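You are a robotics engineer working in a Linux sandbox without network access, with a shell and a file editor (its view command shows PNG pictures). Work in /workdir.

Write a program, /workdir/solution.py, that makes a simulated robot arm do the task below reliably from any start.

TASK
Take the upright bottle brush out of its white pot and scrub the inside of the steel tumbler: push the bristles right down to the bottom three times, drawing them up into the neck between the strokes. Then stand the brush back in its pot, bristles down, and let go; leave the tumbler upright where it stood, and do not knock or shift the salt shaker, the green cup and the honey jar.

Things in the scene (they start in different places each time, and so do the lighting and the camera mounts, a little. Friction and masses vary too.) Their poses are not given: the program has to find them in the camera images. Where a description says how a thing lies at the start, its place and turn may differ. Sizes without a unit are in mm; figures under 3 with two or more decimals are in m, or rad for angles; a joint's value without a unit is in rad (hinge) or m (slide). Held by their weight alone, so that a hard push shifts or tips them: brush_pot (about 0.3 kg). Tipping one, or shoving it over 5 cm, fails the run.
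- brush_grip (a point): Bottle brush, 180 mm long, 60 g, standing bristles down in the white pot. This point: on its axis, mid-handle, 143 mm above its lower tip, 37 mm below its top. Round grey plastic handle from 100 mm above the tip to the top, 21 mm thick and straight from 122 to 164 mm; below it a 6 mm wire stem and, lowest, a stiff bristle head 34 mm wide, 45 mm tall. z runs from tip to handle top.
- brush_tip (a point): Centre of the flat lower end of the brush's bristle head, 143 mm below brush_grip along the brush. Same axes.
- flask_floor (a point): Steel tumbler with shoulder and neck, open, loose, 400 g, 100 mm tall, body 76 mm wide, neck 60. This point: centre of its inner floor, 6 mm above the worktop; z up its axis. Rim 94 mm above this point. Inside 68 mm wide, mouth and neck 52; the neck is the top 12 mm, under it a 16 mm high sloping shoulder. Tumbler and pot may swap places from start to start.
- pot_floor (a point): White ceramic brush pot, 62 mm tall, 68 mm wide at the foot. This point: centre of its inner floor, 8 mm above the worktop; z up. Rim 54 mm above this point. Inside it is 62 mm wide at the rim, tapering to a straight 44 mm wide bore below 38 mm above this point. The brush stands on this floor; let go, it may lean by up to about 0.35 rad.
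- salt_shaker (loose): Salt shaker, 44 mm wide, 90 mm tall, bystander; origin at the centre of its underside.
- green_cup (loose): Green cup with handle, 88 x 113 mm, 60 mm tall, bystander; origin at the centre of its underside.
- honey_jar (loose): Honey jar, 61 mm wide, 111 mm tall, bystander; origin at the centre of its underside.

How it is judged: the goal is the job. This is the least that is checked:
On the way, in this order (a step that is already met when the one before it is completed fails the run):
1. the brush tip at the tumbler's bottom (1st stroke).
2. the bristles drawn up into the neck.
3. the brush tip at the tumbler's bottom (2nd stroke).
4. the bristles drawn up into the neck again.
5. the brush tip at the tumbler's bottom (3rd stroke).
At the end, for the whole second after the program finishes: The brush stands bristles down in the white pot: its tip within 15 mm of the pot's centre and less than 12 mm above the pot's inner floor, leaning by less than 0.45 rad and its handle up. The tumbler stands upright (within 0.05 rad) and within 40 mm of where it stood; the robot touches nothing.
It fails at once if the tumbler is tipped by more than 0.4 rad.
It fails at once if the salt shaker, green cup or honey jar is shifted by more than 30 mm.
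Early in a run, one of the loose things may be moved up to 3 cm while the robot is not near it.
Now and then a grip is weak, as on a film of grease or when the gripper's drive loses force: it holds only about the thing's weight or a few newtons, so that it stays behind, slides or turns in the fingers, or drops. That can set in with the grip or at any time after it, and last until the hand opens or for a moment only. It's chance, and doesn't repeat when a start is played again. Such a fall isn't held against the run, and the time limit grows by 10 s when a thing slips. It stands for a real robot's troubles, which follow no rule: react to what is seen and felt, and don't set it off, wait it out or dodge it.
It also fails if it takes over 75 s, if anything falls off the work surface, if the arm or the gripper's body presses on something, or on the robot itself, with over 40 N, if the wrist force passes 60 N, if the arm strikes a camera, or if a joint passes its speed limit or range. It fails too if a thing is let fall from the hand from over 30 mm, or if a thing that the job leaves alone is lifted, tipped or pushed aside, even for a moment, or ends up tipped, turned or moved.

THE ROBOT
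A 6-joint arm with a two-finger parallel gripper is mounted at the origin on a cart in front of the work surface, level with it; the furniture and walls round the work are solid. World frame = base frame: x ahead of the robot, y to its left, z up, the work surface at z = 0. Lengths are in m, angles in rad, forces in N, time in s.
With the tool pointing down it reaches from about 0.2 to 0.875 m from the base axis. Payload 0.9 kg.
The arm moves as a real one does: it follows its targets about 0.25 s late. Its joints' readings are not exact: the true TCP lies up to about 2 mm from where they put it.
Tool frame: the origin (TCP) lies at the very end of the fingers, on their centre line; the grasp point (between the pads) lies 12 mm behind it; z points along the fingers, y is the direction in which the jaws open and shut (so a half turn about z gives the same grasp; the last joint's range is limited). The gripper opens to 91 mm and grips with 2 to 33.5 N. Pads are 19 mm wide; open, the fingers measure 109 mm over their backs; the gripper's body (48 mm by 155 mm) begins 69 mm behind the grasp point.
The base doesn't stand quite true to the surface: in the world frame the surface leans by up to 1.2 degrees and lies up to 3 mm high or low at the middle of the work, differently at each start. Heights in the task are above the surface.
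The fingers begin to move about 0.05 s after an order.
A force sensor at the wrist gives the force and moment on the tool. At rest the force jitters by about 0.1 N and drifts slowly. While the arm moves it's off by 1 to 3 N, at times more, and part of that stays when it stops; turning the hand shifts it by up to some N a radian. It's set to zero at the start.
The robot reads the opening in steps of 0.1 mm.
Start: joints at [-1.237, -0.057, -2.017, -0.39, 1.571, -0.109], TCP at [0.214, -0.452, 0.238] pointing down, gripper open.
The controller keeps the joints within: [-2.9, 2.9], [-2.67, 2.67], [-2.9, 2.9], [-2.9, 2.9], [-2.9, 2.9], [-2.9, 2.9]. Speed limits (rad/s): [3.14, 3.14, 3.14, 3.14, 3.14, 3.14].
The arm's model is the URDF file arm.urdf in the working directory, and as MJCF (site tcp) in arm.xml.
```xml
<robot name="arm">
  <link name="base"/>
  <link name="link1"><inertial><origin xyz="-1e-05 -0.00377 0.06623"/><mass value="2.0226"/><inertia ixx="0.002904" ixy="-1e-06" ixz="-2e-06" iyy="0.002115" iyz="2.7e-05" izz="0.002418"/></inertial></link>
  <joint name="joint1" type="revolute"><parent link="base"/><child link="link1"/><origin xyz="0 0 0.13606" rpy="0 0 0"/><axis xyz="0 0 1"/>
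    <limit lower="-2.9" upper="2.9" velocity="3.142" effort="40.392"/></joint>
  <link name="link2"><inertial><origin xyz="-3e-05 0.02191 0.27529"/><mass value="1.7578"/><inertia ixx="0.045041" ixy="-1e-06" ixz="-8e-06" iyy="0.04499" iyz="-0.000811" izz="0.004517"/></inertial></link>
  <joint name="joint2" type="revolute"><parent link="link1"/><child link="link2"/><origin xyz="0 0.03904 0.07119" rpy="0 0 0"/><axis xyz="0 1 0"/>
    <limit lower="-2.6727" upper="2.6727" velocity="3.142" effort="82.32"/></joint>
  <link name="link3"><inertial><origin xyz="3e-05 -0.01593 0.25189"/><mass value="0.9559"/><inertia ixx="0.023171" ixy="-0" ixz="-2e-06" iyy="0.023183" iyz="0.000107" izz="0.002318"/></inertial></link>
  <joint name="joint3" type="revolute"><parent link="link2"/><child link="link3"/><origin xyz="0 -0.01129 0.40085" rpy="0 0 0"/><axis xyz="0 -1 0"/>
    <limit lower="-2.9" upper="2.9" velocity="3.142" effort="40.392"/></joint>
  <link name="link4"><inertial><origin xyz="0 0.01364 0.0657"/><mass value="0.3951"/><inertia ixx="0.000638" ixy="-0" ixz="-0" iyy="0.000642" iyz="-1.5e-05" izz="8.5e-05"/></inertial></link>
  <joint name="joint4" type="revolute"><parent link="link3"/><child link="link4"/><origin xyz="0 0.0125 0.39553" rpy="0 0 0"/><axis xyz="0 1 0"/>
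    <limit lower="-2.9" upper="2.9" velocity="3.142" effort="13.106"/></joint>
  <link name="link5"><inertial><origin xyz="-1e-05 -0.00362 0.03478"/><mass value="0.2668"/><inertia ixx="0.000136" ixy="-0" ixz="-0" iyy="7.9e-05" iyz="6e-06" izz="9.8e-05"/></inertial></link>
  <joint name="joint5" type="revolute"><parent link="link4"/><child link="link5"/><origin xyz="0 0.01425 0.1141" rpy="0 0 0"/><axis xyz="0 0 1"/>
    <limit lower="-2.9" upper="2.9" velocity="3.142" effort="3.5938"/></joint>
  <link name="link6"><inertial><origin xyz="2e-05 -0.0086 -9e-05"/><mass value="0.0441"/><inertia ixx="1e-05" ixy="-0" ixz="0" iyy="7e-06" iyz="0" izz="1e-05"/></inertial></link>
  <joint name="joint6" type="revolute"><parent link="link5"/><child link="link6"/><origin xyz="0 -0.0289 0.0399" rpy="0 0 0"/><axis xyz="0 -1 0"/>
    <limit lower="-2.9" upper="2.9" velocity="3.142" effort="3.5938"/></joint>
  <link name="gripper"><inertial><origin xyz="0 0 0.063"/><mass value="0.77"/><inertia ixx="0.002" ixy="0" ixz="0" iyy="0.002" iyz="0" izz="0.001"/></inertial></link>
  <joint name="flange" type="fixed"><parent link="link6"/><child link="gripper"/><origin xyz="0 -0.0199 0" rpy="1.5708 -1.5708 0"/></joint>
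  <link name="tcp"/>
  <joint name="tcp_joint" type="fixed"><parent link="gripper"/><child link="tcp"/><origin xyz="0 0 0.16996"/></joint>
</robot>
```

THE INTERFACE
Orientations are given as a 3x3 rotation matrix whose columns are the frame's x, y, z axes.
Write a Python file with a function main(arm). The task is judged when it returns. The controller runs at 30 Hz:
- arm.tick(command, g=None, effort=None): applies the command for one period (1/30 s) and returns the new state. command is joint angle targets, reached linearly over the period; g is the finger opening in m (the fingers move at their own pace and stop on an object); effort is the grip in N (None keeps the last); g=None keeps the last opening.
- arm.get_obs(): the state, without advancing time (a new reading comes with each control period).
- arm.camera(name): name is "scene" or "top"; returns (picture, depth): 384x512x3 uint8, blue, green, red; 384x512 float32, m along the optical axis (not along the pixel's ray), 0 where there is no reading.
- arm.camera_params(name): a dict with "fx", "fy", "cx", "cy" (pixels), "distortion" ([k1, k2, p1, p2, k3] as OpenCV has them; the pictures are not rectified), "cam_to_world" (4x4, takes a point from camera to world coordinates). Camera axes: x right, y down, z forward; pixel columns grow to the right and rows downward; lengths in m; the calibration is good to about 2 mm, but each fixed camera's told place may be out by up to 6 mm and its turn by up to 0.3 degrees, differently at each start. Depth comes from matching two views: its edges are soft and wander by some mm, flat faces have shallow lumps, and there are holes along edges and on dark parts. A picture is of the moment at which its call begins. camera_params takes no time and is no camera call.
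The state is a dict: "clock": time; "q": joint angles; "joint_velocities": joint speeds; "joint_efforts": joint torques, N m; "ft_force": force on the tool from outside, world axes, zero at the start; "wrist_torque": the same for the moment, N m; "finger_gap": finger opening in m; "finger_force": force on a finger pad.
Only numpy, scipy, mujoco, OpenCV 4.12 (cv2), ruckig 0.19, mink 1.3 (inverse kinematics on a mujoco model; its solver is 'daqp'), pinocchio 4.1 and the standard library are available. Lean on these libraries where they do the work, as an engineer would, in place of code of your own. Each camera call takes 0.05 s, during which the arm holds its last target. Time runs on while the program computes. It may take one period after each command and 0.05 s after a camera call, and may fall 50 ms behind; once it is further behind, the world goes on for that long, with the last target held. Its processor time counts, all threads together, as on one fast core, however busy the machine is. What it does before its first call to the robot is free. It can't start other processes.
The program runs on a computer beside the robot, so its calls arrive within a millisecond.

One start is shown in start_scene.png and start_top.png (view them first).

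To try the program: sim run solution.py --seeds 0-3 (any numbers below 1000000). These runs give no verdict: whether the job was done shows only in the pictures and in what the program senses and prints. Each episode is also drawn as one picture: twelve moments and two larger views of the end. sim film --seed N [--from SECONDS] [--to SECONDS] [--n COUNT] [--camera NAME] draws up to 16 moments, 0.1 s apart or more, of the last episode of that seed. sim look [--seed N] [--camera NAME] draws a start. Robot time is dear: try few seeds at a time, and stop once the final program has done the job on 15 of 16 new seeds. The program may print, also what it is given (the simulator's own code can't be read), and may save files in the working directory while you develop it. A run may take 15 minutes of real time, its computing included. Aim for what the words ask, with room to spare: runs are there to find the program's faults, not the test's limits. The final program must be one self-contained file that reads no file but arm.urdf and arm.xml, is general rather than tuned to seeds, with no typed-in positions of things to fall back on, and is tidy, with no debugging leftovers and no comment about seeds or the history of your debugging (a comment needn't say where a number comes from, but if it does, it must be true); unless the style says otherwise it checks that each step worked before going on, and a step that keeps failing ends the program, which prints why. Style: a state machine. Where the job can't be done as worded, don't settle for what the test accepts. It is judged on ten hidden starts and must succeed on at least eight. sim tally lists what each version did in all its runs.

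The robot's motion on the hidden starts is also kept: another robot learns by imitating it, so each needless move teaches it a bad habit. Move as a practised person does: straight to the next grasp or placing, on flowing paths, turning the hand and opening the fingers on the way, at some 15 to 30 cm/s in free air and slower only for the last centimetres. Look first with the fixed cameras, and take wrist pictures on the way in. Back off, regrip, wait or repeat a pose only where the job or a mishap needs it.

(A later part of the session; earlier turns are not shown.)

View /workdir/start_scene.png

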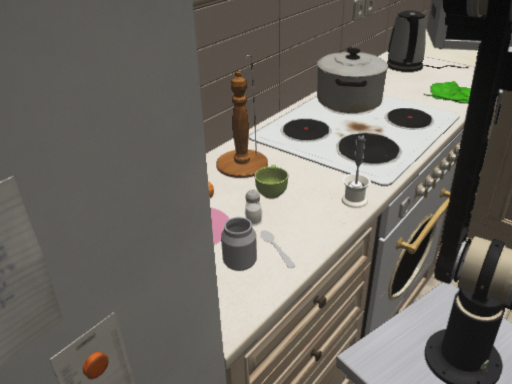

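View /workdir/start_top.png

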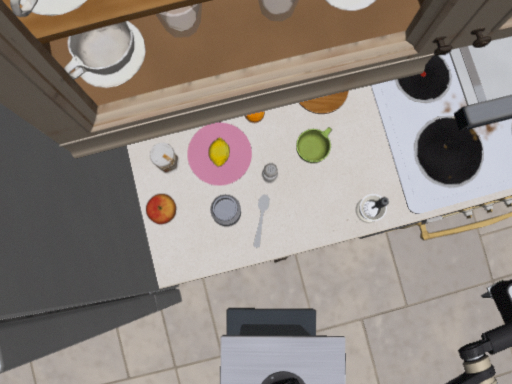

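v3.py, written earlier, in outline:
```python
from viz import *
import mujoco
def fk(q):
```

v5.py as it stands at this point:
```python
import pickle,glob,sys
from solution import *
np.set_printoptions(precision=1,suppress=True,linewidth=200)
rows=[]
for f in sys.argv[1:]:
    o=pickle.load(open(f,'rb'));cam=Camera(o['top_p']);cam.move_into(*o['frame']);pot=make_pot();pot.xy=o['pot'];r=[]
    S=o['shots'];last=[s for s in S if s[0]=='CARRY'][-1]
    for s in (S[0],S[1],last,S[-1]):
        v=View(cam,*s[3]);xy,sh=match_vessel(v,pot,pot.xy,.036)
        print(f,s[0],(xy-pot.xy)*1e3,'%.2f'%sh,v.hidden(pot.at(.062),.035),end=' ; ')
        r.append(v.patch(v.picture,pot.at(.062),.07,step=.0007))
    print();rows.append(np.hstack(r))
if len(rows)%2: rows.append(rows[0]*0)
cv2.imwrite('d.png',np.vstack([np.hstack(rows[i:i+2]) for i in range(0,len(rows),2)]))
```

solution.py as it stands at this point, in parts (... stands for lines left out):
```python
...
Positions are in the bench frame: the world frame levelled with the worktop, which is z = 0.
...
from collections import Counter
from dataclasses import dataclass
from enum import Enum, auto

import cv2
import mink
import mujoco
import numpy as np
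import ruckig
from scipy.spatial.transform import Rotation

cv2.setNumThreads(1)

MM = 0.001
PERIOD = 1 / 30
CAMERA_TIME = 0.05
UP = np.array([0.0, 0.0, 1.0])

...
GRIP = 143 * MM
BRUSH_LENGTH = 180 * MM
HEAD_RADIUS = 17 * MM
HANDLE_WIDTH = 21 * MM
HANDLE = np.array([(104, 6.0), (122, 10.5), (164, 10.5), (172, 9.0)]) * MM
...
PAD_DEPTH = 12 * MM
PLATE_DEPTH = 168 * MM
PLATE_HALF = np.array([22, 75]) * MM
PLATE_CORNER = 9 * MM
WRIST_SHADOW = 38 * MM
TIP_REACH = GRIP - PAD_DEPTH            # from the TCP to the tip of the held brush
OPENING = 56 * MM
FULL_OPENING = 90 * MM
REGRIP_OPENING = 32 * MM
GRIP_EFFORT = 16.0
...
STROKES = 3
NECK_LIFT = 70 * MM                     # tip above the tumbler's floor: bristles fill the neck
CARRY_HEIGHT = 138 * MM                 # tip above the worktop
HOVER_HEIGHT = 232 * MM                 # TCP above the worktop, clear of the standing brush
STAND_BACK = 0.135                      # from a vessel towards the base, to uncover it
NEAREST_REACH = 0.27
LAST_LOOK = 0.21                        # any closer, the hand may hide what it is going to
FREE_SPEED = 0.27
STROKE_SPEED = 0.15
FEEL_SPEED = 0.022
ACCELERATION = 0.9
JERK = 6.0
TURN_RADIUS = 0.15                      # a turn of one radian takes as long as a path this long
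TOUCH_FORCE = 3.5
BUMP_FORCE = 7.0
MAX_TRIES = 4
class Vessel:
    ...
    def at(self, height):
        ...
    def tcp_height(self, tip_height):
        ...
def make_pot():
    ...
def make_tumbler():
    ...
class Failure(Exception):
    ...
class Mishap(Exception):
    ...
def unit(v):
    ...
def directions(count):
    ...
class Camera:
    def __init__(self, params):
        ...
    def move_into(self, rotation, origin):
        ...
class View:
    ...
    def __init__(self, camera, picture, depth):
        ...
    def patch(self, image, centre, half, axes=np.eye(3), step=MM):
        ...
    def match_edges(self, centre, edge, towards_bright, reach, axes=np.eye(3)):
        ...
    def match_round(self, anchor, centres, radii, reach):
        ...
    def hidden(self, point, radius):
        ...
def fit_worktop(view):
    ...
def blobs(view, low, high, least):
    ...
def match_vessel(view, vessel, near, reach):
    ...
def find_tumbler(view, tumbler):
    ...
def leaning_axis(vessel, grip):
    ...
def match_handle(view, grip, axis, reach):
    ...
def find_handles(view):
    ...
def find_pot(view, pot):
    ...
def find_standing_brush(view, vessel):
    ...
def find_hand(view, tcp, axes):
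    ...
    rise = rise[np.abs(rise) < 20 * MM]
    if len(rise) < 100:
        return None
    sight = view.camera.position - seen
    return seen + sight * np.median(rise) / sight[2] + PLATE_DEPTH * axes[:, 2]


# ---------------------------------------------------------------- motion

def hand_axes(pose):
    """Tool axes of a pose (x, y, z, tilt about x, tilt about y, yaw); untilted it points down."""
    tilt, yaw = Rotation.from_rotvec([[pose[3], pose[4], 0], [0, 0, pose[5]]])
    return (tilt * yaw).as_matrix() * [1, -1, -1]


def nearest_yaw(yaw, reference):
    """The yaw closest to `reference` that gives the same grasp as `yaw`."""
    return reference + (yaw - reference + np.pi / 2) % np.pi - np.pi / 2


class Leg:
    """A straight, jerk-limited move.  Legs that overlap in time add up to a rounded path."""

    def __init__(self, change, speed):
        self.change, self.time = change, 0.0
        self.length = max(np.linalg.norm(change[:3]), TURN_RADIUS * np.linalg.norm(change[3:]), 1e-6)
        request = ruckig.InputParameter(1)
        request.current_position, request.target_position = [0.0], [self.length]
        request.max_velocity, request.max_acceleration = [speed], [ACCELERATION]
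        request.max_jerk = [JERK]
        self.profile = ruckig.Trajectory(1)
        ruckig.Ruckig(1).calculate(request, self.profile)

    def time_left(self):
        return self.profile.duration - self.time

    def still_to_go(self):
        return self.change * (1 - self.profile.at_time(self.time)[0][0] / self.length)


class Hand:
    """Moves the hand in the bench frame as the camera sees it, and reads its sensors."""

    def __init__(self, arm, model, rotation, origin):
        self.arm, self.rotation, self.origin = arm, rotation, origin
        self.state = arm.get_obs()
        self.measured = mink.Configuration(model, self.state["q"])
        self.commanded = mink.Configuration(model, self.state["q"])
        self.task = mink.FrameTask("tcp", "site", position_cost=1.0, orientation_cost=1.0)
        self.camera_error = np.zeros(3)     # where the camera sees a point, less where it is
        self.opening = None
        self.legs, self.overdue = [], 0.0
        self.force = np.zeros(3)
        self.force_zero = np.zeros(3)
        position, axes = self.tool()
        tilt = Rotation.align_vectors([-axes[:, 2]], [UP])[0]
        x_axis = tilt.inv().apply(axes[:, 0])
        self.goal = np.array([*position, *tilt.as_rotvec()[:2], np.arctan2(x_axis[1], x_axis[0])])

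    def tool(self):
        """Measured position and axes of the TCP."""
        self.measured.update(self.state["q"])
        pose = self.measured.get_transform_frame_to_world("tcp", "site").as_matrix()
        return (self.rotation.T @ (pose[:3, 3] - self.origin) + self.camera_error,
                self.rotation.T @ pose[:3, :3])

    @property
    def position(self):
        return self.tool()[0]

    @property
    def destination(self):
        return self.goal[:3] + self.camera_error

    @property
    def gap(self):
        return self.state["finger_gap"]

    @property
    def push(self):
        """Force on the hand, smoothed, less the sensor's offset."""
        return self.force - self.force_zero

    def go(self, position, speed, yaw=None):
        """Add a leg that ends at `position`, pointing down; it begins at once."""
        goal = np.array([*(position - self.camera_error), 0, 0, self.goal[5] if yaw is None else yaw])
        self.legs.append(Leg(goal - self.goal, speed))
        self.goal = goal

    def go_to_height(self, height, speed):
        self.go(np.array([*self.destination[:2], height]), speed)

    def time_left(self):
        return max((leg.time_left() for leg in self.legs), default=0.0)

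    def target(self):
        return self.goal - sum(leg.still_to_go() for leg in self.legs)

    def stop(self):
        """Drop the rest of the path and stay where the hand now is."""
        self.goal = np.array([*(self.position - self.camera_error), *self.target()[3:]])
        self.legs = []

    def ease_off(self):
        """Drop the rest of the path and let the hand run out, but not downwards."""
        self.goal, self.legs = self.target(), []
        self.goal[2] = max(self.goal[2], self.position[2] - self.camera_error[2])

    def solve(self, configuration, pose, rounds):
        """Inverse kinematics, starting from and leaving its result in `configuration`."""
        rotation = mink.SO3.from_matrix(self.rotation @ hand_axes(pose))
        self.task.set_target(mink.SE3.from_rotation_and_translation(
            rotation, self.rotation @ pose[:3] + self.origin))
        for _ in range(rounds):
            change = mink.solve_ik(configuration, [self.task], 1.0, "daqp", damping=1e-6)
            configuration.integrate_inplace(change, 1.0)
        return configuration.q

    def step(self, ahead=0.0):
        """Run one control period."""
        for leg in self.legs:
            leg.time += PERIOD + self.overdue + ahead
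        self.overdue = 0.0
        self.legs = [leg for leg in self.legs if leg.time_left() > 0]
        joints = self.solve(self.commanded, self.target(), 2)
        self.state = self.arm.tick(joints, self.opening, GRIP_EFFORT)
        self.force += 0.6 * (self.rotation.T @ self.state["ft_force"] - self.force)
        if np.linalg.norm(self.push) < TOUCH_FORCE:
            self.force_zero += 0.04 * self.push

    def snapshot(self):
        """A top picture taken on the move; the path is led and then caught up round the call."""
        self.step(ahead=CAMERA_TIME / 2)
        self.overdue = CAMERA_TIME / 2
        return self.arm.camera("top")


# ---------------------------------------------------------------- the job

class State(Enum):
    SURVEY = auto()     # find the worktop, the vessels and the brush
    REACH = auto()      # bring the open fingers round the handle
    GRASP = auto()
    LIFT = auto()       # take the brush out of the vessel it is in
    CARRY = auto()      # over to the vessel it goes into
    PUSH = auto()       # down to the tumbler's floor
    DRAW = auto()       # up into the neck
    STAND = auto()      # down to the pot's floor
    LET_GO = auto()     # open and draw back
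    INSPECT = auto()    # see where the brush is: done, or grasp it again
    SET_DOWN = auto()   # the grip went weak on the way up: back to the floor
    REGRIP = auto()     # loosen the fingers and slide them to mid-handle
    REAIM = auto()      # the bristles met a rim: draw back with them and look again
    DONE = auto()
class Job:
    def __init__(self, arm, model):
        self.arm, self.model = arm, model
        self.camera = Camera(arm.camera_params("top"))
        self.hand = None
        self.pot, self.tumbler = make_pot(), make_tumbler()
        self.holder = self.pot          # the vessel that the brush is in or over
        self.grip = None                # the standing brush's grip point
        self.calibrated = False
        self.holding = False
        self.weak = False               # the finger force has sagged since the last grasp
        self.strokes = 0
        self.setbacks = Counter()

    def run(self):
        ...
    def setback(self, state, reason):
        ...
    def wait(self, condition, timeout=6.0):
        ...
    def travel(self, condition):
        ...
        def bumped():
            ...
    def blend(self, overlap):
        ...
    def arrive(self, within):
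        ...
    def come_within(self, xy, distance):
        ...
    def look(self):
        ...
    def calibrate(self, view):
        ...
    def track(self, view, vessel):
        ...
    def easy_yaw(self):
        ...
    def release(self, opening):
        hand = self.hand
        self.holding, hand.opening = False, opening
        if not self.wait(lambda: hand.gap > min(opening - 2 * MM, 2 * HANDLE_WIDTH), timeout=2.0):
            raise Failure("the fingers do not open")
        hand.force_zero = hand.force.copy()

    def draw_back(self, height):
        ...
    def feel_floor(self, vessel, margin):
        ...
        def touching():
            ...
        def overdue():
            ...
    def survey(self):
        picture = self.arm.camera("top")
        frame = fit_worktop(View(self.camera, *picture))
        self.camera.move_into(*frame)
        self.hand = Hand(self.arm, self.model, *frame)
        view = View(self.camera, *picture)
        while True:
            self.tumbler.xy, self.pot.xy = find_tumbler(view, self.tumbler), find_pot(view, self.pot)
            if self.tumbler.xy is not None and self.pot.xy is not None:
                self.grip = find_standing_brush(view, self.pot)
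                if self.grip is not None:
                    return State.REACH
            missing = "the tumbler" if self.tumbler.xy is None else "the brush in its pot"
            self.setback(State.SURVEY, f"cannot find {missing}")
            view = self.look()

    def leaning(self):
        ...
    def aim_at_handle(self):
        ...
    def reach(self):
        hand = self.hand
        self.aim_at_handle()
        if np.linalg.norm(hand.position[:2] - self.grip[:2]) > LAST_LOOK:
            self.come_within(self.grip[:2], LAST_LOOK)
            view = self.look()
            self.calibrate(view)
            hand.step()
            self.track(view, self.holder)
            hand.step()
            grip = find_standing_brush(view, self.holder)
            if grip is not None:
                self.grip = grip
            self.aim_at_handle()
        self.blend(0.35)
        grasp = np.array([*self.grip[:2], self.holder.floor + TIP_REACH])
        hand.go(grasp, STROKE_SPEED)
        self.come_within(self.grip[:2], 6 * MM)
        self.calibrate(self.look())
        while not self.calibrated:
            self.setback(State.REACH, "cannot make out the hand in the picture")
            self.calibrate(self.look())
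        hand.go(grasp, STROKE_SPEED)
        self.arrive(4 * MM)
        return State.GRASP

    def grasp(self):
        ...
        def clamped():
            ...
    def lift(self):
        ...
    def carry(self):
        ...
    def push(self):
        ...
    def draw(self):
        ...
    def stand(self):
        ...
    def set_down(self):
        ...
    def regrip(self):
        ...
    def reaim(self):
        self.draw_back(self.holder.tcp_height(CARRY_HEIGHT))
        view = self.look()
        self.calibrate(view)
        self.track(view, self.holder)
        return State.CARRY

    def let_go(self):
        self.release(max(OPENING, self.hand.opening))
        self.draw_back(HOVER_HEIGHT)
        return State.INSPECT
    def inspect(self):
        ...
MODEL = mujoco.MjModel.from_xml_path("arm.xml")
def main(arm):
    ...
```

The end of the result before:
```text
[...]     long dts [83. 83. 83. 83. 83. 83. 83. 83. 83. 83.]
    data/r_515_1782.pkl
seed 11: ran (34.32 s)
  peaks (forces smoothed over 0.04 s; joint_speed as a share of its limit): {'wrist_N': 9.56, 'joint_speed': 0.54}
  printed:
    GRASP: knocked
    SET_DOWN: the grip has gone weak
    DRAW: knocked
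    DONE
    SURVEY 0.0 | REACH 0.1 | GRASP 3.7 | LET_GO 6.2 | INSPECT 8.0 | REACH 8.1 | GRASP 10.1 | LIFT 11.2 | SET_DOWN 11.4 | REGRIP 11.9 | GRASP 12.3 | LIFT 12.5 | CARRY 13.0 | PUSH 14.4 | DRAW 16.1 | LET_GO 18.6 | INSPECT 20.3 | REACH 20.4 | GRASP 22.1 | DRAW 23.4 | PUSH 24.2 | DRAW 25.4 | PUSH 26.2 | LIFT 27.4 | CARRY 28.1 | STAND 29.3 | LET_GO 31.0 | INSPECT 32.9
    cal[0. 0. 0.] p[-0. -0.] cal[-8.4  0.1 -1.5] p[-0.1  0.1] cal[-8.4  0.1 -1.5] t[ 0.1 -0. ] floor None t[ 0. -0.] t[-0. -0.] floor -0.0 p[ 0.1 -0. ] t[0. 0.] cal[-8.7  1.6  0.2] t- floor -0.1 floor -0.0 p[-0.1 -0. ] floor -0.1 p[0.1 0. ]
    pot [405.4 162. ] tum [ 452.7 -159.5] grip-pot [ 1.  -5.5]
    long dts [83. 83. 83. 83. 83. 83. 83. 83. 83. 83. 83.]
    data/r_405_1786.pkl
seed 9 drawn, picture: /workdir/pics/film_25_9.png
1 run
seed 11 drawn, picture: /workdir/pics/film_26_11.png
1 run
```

```bash
cd /workdir; python3 - <<'E'
s=open('solution.py').read()
def rep(a,b):
    global s
    assert s.count(a)==1,a
    s=s.replace(a,b)
rep('''# ---------------------------------------------------------------- motion
''','''def find_swing(view, empty, grasp, axes):
    """The angle by which the held brush has turned about the jaws' axis; None if unclear.

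    Its handle and stem are the line along which the side view differs from `empty`.
    """
    half, plane = 110 * MM, axes[:, [0, 2, 1]]
    now, before = (v.patch(v.grey, grasp, half, plane) for v in (view, empty))
    change = np.minimum(np.abs(now - before * np.median(now / np.maximum(before, 1))), 40)
    ridge = cv2.GaussianBlur(change, (0, 0), 4) - cv2.GaussianBlur(change, (0, 0), 14)
    angle, shift, along = np.meshgrid(np.arange(-0.6, 0.6, 0.01), np.arange(-20, 21),
                                      np.arange(22, 90, 2), indexing="ij")
    rows = np.round(half / MM + along * np.cos(angle)).astype(int)
    cols = np.round(half / MM + along * np.sin(angle) + shift).astype(int)
    score = ridge[rows, cols].mean(axis=2)
    return angle[..., 0].flat[score.argmax()] if score.max() > 6 else None


# ---------------------------------------------------------------- motion
''')
rep('''        self.opening = None
''','''        self.opening = None
        self.swing = 0.0                    # turn about the jaws' axis that the hand makes up for
''')
rep('''        goal = np.array([*(position - self.camera_error), 0, 0, self.goal[5] if yaw is None else yaw])
''','''        yaw = self.goal[5] if yaw is None else yaw
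        tilt = self.swing * np.array([-np.sin(yaw), np.cos(yaw)])
        goal = np.array([*(position - self.camera_error), *tilt, yaw])
''')
rep('''"""Add a leg that ends at `position`, pointing down; it begins at once."""''','''"""Add a leg that ends at `position`; it begins at once."""''')
rep('''        self.hand = None
''','''        self.side_camera = Camera(arm.camera_params("scene"))
        self.side_view = None           # the scene before the hand enters it
        self.hand = None
''')
rep('''        picture = self.arm.camera("top")
''','''        picture, side_picture = self.arm.camera("top"), self.arm.camera("scene")
''')
rep('''        self.camera.move_into(*frame)
''','''        self.camera.move_into(*frame)
        self.side_camera.move_into(*frame)
        self.side_view = View(self.side_camera, *side_picture)
''')
rep('''        self.track(view, self.holder)
        return State.CARRY
''','''        self.track(view, self.holder)
        position, axes = self.hand.tool()
        view = View(self.side_camera, *self.arm.camera("scene"))
        swing = find_swing(view, self.side_view, position - PAD_DEPTH * axes[:, 2], axes)
        if swing is not None:
            self.hand.swing = swing
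        return State.CARRY
''')
rep('''        self.holding, hand.opening = False, opening
''','''        self.holding, hand.opening, hand.swing = False, opening, 0.0
''')
rep("# the bristles met a rim: draw back with them and look again","# the bristles met a rim: draw back, look at vessel and brush again")
open('solution.py','w').write(s)
E
mk(){ cat solution.py harness.py - > dev_$1.py; }
mk R <<'E'
_t=Job.track;K=set()
def track(self,v,ves):
    _t(self,v,ves)
    if self.holding and ves.name not in K: K.add(ves.name);ves.xy=ves.xy+[.018,.018]
Job.track=track
_f=find_swing
def find_swing(v,e,g,ax):
    a=_f(v,e,g,ax);print('swing',a)
    im=v.patch(v.picture,g,.16,ax[:,[0,2,1]],.0008)
    if a is not None: cv2.line(im,(200,200),(int(200+180*np.sin(a)),int(200+180*np.cos(a))),(0,0,255))
    cv2.imwrite('data/sw_%d_%d.png'%(os.getpid(),len(K)*100+len(os.listdir('data'))),im);return a
E
sim run dev_R.py --seeds 10-10 & sim run dev_R.py --seeds 1-1; wait; python3 -c "
import cv2,glob,numpy as np
cv2.imwrite('d.png',np.hstack([cv2.imread(f)[120:] for f in sorted(glob.glob('data/sw_*'))]))"
```

View /workdir/d.png

```text
seed 1: ran (23.6 s)
  peaks (forces smoothed over 0.04 s; joint_speed as a share of its limit): {'wrist_N': 19.16, 'joint_speed': 0.27}
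  printed:
    PUSH: the bristles met the tumbler's rim
    swing -0.1599999999999996
    STAND: the bristles met the pot's rim
    swing -0.019999999999999463
    DONE
    SURVEY 0.0 | REACH 0.1 | GRASP 3.1 | LIFT 3.5 | CARRY 4.0 | PUSH 5.1 | REAIM 5.8 | CARRY 7.4 | PUSH 8.0 | DRAW 9.7 | PUSH 10.5 | DRAW 11.7 | PUSH 12.6 | LIFT 13.8 | CARRY 14.4 | STAND 15.4 | REAIM 16.3 | CARRY 18.0 | STAND 18.6 | LET_GO 20.3 | INSPECT 22.2
    cal[-4.3  8.9  0.6] p[-0. -0.] cal[-5.7  7.5  1. ] t[0. 0.] t[18. 18.] floor 94.6 cal[-5.7  7.5  1. ] t[-18.3 -18. ] t[1.2 0.1] floor 1.1 floor -0.0 floor -0.1 p[18.1 18. ] floor 52.9 cal[-2.5  6.7  0.8] p[-2.5  3.3] p[ 0. -0.] floor -1.6 p[0. 0.]
    pot [456.4 -13.3] tum [459.9 214.3] grip-pot [-4.1 -0.9]
    long dts [ 83.  83.  83.  83. 133.  83.  83. 133.  83.]
    data/r_456_1855.pkl
seed 10: ran (24.07 s)
  peaks (forces smoothed over 0.04 s; joint_speed as a share of its limit): {'wrist_N': 18.24, 'joint_speed': 0.28}
  printed:
    PUSH: the bristles met the tumbler's rim
    swing -0.019999999999999463
    STAND: the bristles met the pot's rim
    swing -0.08999999999999952
    DONE
    SURVEY 0.0 | REACH 0.1 | GRASP 3.5 | LIFT 3.9 | CARRY 4.4 | PUSH 5.5 | REAIM 6.2 | CARRY 7.8 | PUSH 8.4 | DRAW 10.2 | PUSH 11.0 | DRAW 12.2 | PUSH 13.1 | LIFT 14.3 | CARRY 14.9 | STAND 15.9 | REAIM 16.9 | CARRY 18.6 | STAND 19.0 | LET_GO 20.8 | INSPECT 22.7
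    cal[-1.1  2.5 -2.2] p[0. 0.] cal[-1.6  1.5 -0.8] t[ 0.  -0.1] t[18. 18.] floor 92.5 cal[-0.9  3.  -1.2] t[-18.8 -17.8] t[ 1.8 -0.3] floor -1.5 floor 0.0 floor -0.0 p[18. 18.] floor 52.4 cal[ 0.1  0.9 -1.3] p[-18.1 -18.1] p[ 0. -0.] floor -1.2 p[-0.  0.]
    pot [432.7  85.2] tum [ 488.6 -165.4] grip-pot [-3.7  0.1]
    long dts [ 83.  83.  83.  83. 133.  83.  83. 133.  83.]
    data/r_432_1858.pkl
seed 1 drawn, picture: /workdir/pics/film_28_1.png
1 run
seed 10 drawn, picture: /workdir/pics/film_29_10.png
1 run
```

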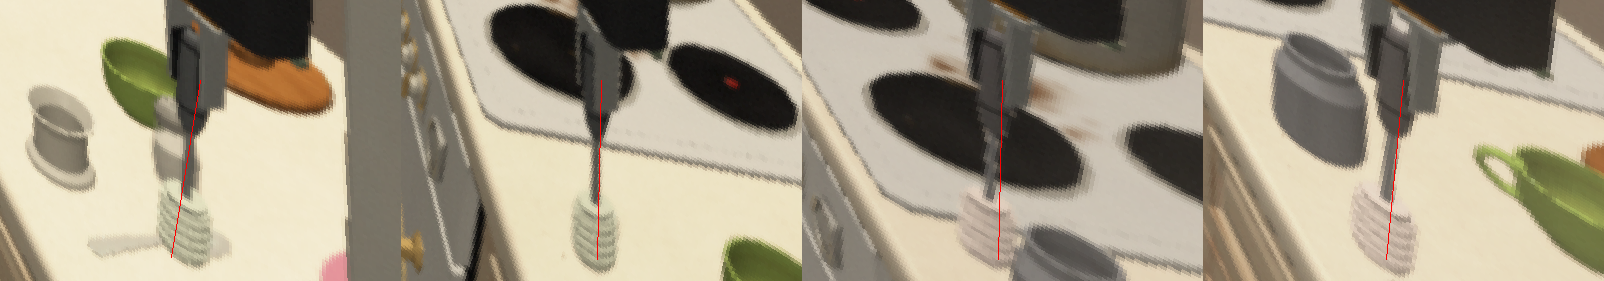

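```bash
cd /workdir; python3 - <<'E'
s=open('solution.py').read()
a=s.index('def find_swing');b=s.index('# ---------------------------------------------------------------- motion')
s=s[:a]+'''def find_swing(view, empty, grasp, axes):
    """The angle by which the held brush has turned about the jaws' axis; None if unclear.

    The brush is the line along which the side view differs from the `empty` one.
    """
    half, plane = 150, axes[:, [0, 2, 1]]
    now, before = (v.patch(v.picture, grasp, half * MM, plane).astype(np.float32) + 1
                   for v in (view, empty))
    change = np.minimum(np.abs(now - before * np.median(now / before)).max(axis=2), 25)
    thin, thick, flanks = (cv2.GaussianBlur(change, (0, 0), blur) for blur in (4, 10, 20))
    angle, shift, along = np.meshgrid(np.arange(-0.6, 0.6, 0.01), np.arange(-20, 21),
                                      np.arange(22, 128, 2), indexing="ij")
    cells = (np.round(half + along * np.cos(angle)).astype(int),
             np.round(half + along * np.sin(angle) + shift).astype(int))
    on_stem = (along > 45) & (along < 95)
    score = (np.where(on_stem, thin[cells], thick[cells]) - flanks[cells]).mean(axis=2)
    return angle[..., 0].flat[score.argmax()] if score.max() > 3 else None


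'''+s[b:]
open('solution.py','w').write(s)
E
cat > v8.py <<'E'
import pickle,glob,sys,time
from solution import *
from v3 import fk
import solution
ims=[]
for f in sys.argv[1:]:
    o=pickle.load(open(f,'rb'));cam=Camera(o['scene_p']);S=[s for s in o['shots'] if s[1]=='scene'];e=View(cam,*S[0][3])
    for s in S[1:]:
        p,R=fk(s[2]['q']);v=View(cam,*s[3]);g=p-.012*R[:,2];t=time.process_time();a=find_swing(v,e,g,R);print(a,time.process_time()-t)
        im=v.patch(v.picture,g,.16,R[:,[0,2,1]],.0008)
        for sh in(-45,45): cv2.line(im,(200+sh,200),(int(200+sh+180*np.sin(a)),int(200+180*np.cos(a))),(0,0,255))
        ims.append(cv2.resize(im[160:,100:300],None,fx=2,fy=2))
cv2.imwrite('d.png',np.hstack(ims))
E
python3 v8.py data/r_456_1855.pkl data/r_432_1858.pkl
```

View /workdir/d.png

```text
-0.1599999999999996 0.06118675799999984
-0.0599999999999995 0.04525887000000006
-0.07999999999999952 0.04170865999999984
-0.1599999999999996 0.041192777999999874
```

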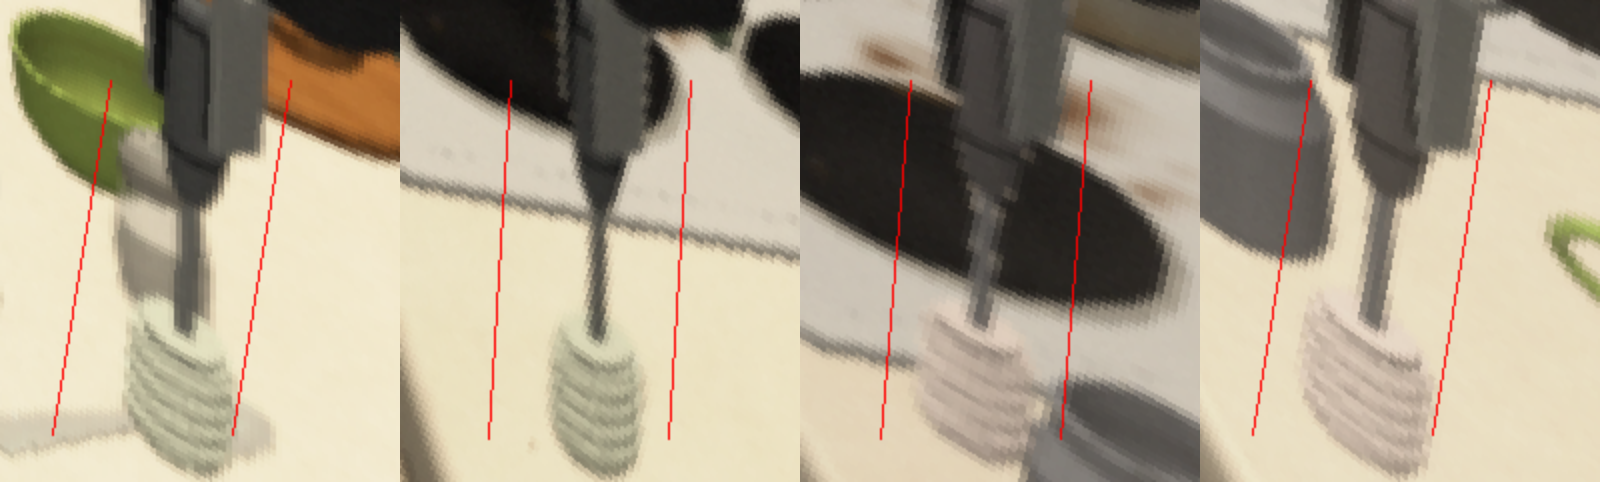

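```bash
cd /workdir; python3 - <<'E'
s=open('solution.py').read()
a=s.index('    change = np.minimum(np.abs(now');b=s.index('# ---------------------------------------------------------------- motion')
s=s[:a]+'''    change = np.sqrt(np.abs(now - before * np.median(now / before)).max(axis=2))
    thin, thick, flanks = (cv2.blur(change, (width, 1)) for width in (7, 37, 71))
    angle, shift, along = np.meshgrid(np.arange(-0.6, 0.6, 0.01), np.arange(-20, 21),
                                      np.arange(32, 126, 2), indexing="ij")
    cells = (np.round(half + along * np.cos(angle)).astype(int),
             np.round(half + along * np.sin(angle) + shift).astype(int))
    score = np.where(along < 90, (thin - thick)[cells], (thick - flanks)[cells]).mean(axis=2)
    print(score.max())
    return angle[..., 0].flat[score.argmax()] if score.max() > 1 else None


'''+s[b:]
open('solution.py','w').write(s)
E
python3 v8.py data/r_456_1855.pkl data/r_432_1858.pkl; sed -i '/print(score.max())/d' solution.py
```

```text
3.3330584
-0.20999999999999963 0.04845294100000008
4.77405
-0.02999999999999947 0.03493120599999999
2.6200018
-0.0599999999999995 0.03150823299999983
3.722661
-0.13999999999999957 0.03049904399999992
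```

```bash
cd /workdir; python3 - <<'E'
import pickle,cv2,numpy as np
from solution import *
from v3 import fk
o=pickle.load(open('data/r_456_1855.pkl','rb'));cam=Camera(o['scene_p']);S=[s for s in o['shots'] if s[1]=='scene'];e=View(cam,*S[0][3]);s=S[1]
p,R=fk(s[2]['q']);v=View(cam,*s[3]);g=p-.012*R[:,2]
A=[x.patch(x.picture,g,.16,R[:,[0,2,1]],.0008)[160:,100:300] for x in(e,v)]
y=v.patch(((v.points-g)@R[:,1]).astype(np.float32),g,.16,R[:,[0,2,1]],.0008)[160:,100:300]
h=cv2.applyColorMap(np.clip(np.nan_to_num(y)*1280+128,0,255).astype(np.uint8),cv2.COLORMAP_TURBO);h[np.isnan(y)]=0
cv2.imwrite('d.png',cv2.resize(np.hstack(A+[cv2.absdiff(*A)*2,h]),None,fx=2,fy=2))
T=[s for s in o['shots'] if s[1]=='top']
cv2.imwrite('t.png',np.hstack([s[3][0][100:280,120:400] for s in T[:5]]));print([s[2]['clock'] for s in T[:5]])
E
```

View /workdir/d.png

View /workdir/t.png

```text
[0.0, 1.6, 2.4833, 3.1667, 4.65]
```

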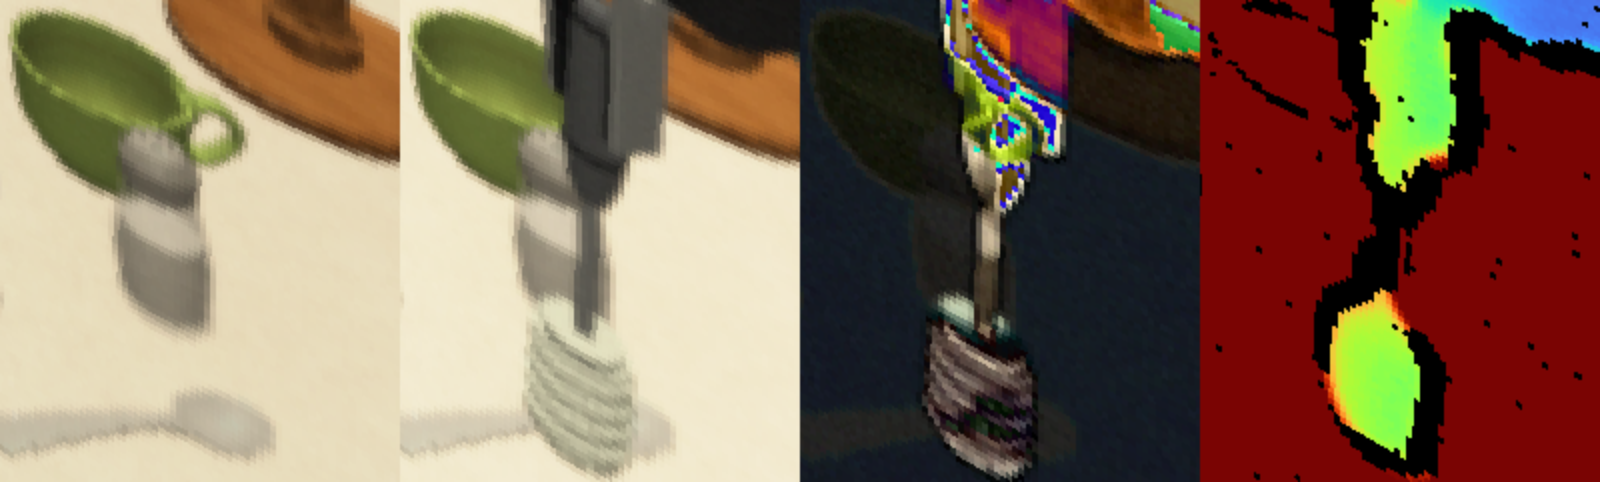

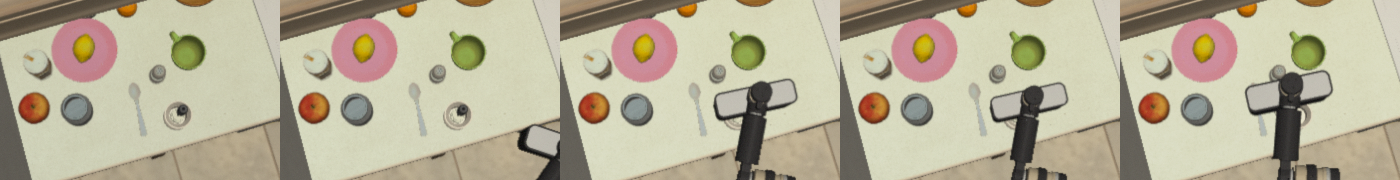

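```bash
cd /workdir; python3 - <<'E'
s=open('solution.py').read()
a=s.index('    The brush is the line along');b=s.index('# ---------------------------------------------------------------- motion')
s=s[:a]+'''    Its silhouette is where the side view differs from the `empty` one, below the fingers.
    """
    half, plane = 150, axes[:, [0, 2, 1]]
    now, before = (v.patch(v.picture, grasp, half * MM, plane)[half + 32:].astype(np.float32) + 1
                   for v in (view, empty))
    change = np.abs(now - before * np.median(now / before, axis=(0, 1))).max(axis=2)
    mask = cv2.morphologyEx((change > 14).astype(np.uint8), cv2.MORPH_CLOSE, np.ones((5, 5)))
    labels = cv2.connectedComponents(mask)[1]
    under_fingers = np.bincount(labels[:10, half - 25:half + 25].ravel(), minlength=2)[1:]
    brush = labels == under_fingers.argmax() + 1
    rows = np.flatnonzero(brush.any(axis=1))
    if len(rows) < 45 or brush.sum(axis=1).max() > 90:
        return None
    centres = [np.flatnonzero(brush[row]).mean() for row in rows]
    return np.arctan(siegelslopes(centres, rows)[0])


'''+s[b:]
s=s.replace('import Rotation\n','import Rotation\nfrom scipy.stats import siegelslopes\n')
open('solution.py','w').write(s)
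E
python3 v8.py data/r_456_1855.pkl data/r_432_1858.pkl; cat solution.py harness.py > dev.py; sim run dev.py --seeds 20-27 | grep -v -e 'long dts' -e drawn
```

```text
-0.09966865249116204 0.012977935999999968
-0.02590163729189781 0.012318765999999925
-0.08401891041175771 0.012396856000000067
-0.15543250141157694 0.011985774999999865
seed 20: ran (17.47 s)
  peaks (forces smoothed over 0.04 s; joint_speed as a share of its limit): {'wrist_N': 9.58, 'joint_speed': 0.23}
  printed:
    DONE
    SURVEY 0.0 | REACH 0.1 | GRASP 2.8 | LIFT 3.1 | CARRY 3.6 | PUSH 4.9 | DRAW 6.6 | PUSH 7.4 | DRAW 8.7 | PUSH 9.5 | LIFT 10.7 | CARRY 11.3 | STAND 12.5 | LET_GO 14.2 | INSPECT 16.1
    cal[-1.1 -2.8  8.8] p- cal[-3.4 -2.2  8.6] t[0. 0.] t[-0. -0.] floor 1.7 floor -0.1 floor 0.0 p- floor -0.1 p-
    pot [ 459.8 -157.5] tum [475.8 135.7] grip-pot [-2.7 -0.4]
    data/r_459_2002.pkl
seed 21: ran (19.23 s)
  peaks (forces smoothed over 0.04 s; joint_speed as a share of its limit): {'wrist_N': 8.24, 'joint_speed': 0.23}
  printed:
    DONE
    SURVEY 0.0 | REACH 0.1 | GRASP 4.1 | LIFT 4.5 | CARRY 5.0 | PUSH 6.5 | DRAW 8.2 | PUSH 9.0 | DRAW 10.2 | PUSH 11.0 | LIFT 12.2 | CARRY 12.9 | STAND 14.2 | LET_GO 15.9 | INSPECT 17.9
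    cal[2.7 5.1 8.5] p[-0. -0.] cal[2.2 3.5 9.7] t[ 0.  -0.1] t[-0. -0.] floor 0.8 floor -0.0 floor -0.0 p[-0.2 -0.2] floor -0.1 p[0.1 0. ]
    pot [500.2 223.2] tum [ 498.8 -131.1] grip-pot [-1.3 -0. ]
    data/r_500_2006.pkl
seed 22: ran (18.07 s)
  peaks (forces smoothed over 0.04 s; joint_speed as a share of its limit): {'wrist_N': 8.95, 'joint_speed': 0.23}
  printed:
    DONE
    SURVEY 0.0 | REACH 0.1 | GRASP 2.7 | LIFT 3.0 | CARRY 3.5 | PUSH 5.2 | DRAW 6.9 | PUSH 7.7 | DRAW 8.9 | PUSH 9.7 | LIFT 10.9 | CARRY 11.6 | STAND 13.1 | LET_GO 14.8 | INSPECT 16.7
    cal[-3.4 -3.4 -0.3] p[ 0. -0.] cal[-3.5 -2.9 -0.9] t[-0.  0.] t[ 0. -0.] floor 0.7 floor 0.0 floor -0.0 p[-0.2  0.3] floor -0.1 p[ 0.  -0.2]
    pot [ 469.7 -206.6] tum [406.8 177.7] grip-pot [-4. -1.]
    data/r_469_2005.pkl
seed 23: ran (19.1 s)
  peaks (forces smoothed over 0.04 s; joint_speed as a share of its limit): {'wrist_N': 8.73, 'joint_speed': 0.25}
  printed:
    DONE
    SURVEY 0.0 | REACH 0.1 | GRASP 3.9 | LIFT 4.3 | CARRY 4.8 | PUSH 6.3 | DRAW 8.0 | PUSH 8.9 | DRAW 10.1 | PUSH 10.9 | LIFT 12.1 | CARRY 12.7 | STAND 14.1 | LET_GO 15.8 | INSPECT 17.7
    cal[-2.2 -3.7  0.3] p[-0.  -0.1] cal[-1.4 -4.1 -0.5] t[-0.  0.] t[-0. -0.] floor 0.7 floor 0.0 floor 0.0 p[ 0. -0.] floor 0.0 p[-0.   0.1]
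    pot [437.8 206.8] tum [ 458.3 -152.4] grip-pot [-0.6 -0.9]
    data/r_437_2007.pkl
seed 24: ran (18.53 s)
  peaks (forces smoothed over 0.04 s; joint_speed as a share of its limit): {'wrist_N': 8.31, 'joint_speed': 0.35}
  printed:
    DONE
    SURVEY 0.0 | REACH 0.1 | GRASP 2.8 | LIFT 3.8 | CARRY 4.3 | PUSH 5.7 | DRAW 7.5 | PUSH 8.4 | DRAW 9.6 | PUSH 10.4 | LIFT 11.6 | CARRY 12.2 | STAND 13.6 | LET_GO 15.2 | INSPECT 17.1
    cal[-2.7 10.2  4.3] p[ 0.1 -0.2] cal[-2.7 10.2  4.3] t[-0.  0.] t[0. 0.] floor -1.1 floor -0.1 floor -0.1 p[-5.   6.7] floor -0.3 p[ 3.9 -7.6]
    pot [ 477. -131.] tum [438.8 206.4] grip-pot [-3.   3.9]
    data/r_477_2035.pkl
seed 25: ran (18.8 s)
  peaks (forces smoothed over 0.04 s; joint_speed as a share of its limit): {'wrist_N': 9.29, 'joint_speed': 0.24}
  printed:
    DONE
    SURVEY 0.0 | REACH 0.1 | GRASP 3.8 | LIFT 4.2 | CARRY 4.7 | PUSH 6.0 | DRAW 7.8 | PUSH 8.7 | DRAW 9.9 | PUSH 10.7 | LIFT 12.0 | CARRY 12.6 | STAND 13.8 | LET_GO 15.5 | INSPECT 17.4
    cal[-6.2 -0.9 -5.1] p[0. 0.] cal[-7.  -0.7 -5.6] t[-0.  -0.1] t[ 0. -0.] floor -1.2 floor -0.0 floor -0.0 p[ 0. -0.] floor 0.0 p[-0.  0.]
    pot [445.9 161.5] tum [ 481.2 -151.4] grip-pot [-3.3  0.3]
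    data/r_445_2038.pkl
seed 26: ran (17.97 s)
  peaks (forces smoothed over 0.04 s; joint_speed as a share of its limit): {'wrist_N': 9.27, 'joint_speed': 0.23}
  printed:
    DONE
    SURVEY 0.0 | REACH 0.1 | GRASP 3.7 | LIFT 4.0 | CARRY 4.6 | PUSH 5.6 | DRAW 7.3 | PUSH 8.1 | DRAW 9.4 | PUSH 10.2 | LIFT 11.4 | CARRY 12.1 | STAND 13.0 | LET_GO 14.7 | INSPECT 16.6
    cal[-9.9  0.2  0.7] p[ 0. -0.] cal[-7.7  4.4  0.6] t[ 0. -0.] t[ 0. -0.] floor 1.1 floor -0.0 floor -0.0 p[0.4 0.1] floor 0.0 p[-0.3 -0.1]
    pot [458.9 124. ] tum [504.  -98.7] grip-pot [-0.1  3.5]
    data/r_458_2041.pkl
seed 27: ran (17.7 s)
  peaks (forces smoothed over 0.04 s; joint_speed as a share of its limit): {'wrist_N': 9.17, 'joint_speed': 0.24}
  printed:
    DONE
    SURVEY 0.0 | REACH 0.1 | GRASP 2.9 | LIFT 3.2 | CARRY 3.8 | PUSH 5.1 | DRAW 6.7 | PUSH 7.6 | DRAW 8.8 | PUSH 9.6 | LIFT 10.8 | CARRY 11.5 | STAND 12.7 | LET_GO 14.4 | INSPECT 16.3
    cal[3.  2.6 4.3] p[0. 0.] cal[1.7 3.2 3.3] t[0. 0.] t[ 0. -0.] floor 3.5 floor -0.0 floor 0.0 p[-0.2  0.2] floor -0.1 p[ 0.  -0.2]
    pot [ 464.4 -106.4] tum [497.7 207.2] grip-pot [-3.4 -2.4]
    data/r_464_2049.pkl
8 run
```

```bash
cd /workdir; python3 v5.py data/r_459_2002.pkl data/r_477_2035.pkl data/r_458_2041.pkl data/r_464_2049.pkl
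cat > v9.py <<'E'
import pickle,glob,sys
from solution import *
from v3 import fk
np.set_printoptions(precision=1,suppress=True,linewidth=200)
ims=[]
for f in sys.argv[1:]:
    o=pickle.load(open(f,'rb'));cam=Camera(o['top_p']);print(f,end=' ')
    for s in [s for s in o['shots'] if s[1]=='top'][1:7]:
        p,R=fk(s[2]['q']);v=View(cam,*s[3]);h=find_hand(v,p,R)
        print(s[0][:2],None if h is None else (h-p)*1e3,end=' ')
    print()
E
python3 v9.py data/r_*_20??.pkl
```

View /workdir/d.png

```text
data/r_459_2002.pkl SURVEY [-0.1  0.1] 0.73 False ; data/r_459_2002.pkl SURVEY [  2.3 -29.2] 0.78 True ; data/r_459_2002.pkl CARRY [-0.4  0.7] 0.67 False ; data/r_459_2002.pkl INSPECT [-0.2  0.1] 0.68 False ; 
data/r_477_2035.pkl SURVEY [1.1 1.1] 0.76 False ; data/r_477_2035.pkl SURVEY [-13.8  15. ] 0.66 False ; data/r_477_2035.pkl CARRY [-3.8  7.6] 0.75 False ; data/r_477_2035.pkl INSPECT [ 0. -0.] 0.83 False ; 
data/r_458_2041.pkl SURVEY [-0.1  0. ] 0.97 False ; data/r_458_2041.pkl SURVEY [ 18.1 -26.4] 0.50 True ; data/r_458_2041.pkl CARRY [0.3 0.1] 0.80 False ; data/r_458_2041.pkl INSPECT [-0. -0.] 0.93 False ; 
data/r_464_2049.pkl SURVEY [ 0.1 -0. ] 1.00 False ; data/r_464_2049.pkl SURVEY [-10.8 -32.8] 0.72 True ; data/r_464_2049.pkl CARRY [-0.   0.2] 1.00 False ; data/r_464_2049.pkl INSPECT [ 0. -0.] 1.00 False ; 
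data/r_437_2007.pkl RE [-2.2 -3.7  0.3] RE [-1.5 -4.1 -0.4] GR [-1.1 -3.8 -0.5] CA None CA [-2.5 -4.3  0.6] IN None 
data/r_445_2038.pkl RE [-6.3 -1.  -5.1] RE None GR [-7.5  0.3 -5.2] CA None CA [-6.3 -0.2 -5.7] IN None 
data/r_458_2041.pkl RE [-9.9  0.2  0.7] RE [-7.7  4.4  0.7] GR [-8.   4.8  1.6] CA [-8.   6.9  0.8] CA [-8.   3.1 -1.3] IN [-6.2  5.2  1.3] 
data/r_459_2002.pkl RE [-1.2 -2.6  8.8] RE [-3.3 -3.1  8.5] GR [-3.7 -3.5  8.5] CA [-3.5 -3.6  6.8] CA [-3.2 -4.2  5.6] IN [-1.6 -2.9  8.9] 
data/r_464_2049.pkl RE [3.  2.6 4.3] RE [1.4 2.1 3.3] GR [1.4 1.9 2.7] CA [1.2 1.4 1.8] CA [1.1 1.6 2.2] IN [3.  2.3 4.7] 
data/r_469_2005.pkl RE [-3.4 -3.4 -0.3] RE [-3.6 -3.1 -0.9] GR [-3.5 -3.4 -1.2] CA [-3.5 -3.8 -0.9] CA [-3.6 -3.9 -1.1] IN [-2.9 -3.6 -2.3] 
data/r_477_2035.pkl RE [-2.8 10.3  5. ] RE None GR None CA [-5.5  7.5  4.3] CA [-5.2  6.6  3.9] IN [-3.1  8.9  4.7] 
data/r_500_2006.pkl RE [2.9 5.2 8.3] RE [2.7 3.7 9.6] GR [2.9 3.9 9.5] CA [2.7 5.  8.5] CA [2.3 5.1 9.3] IN [3.3 4.5 8.5]
```

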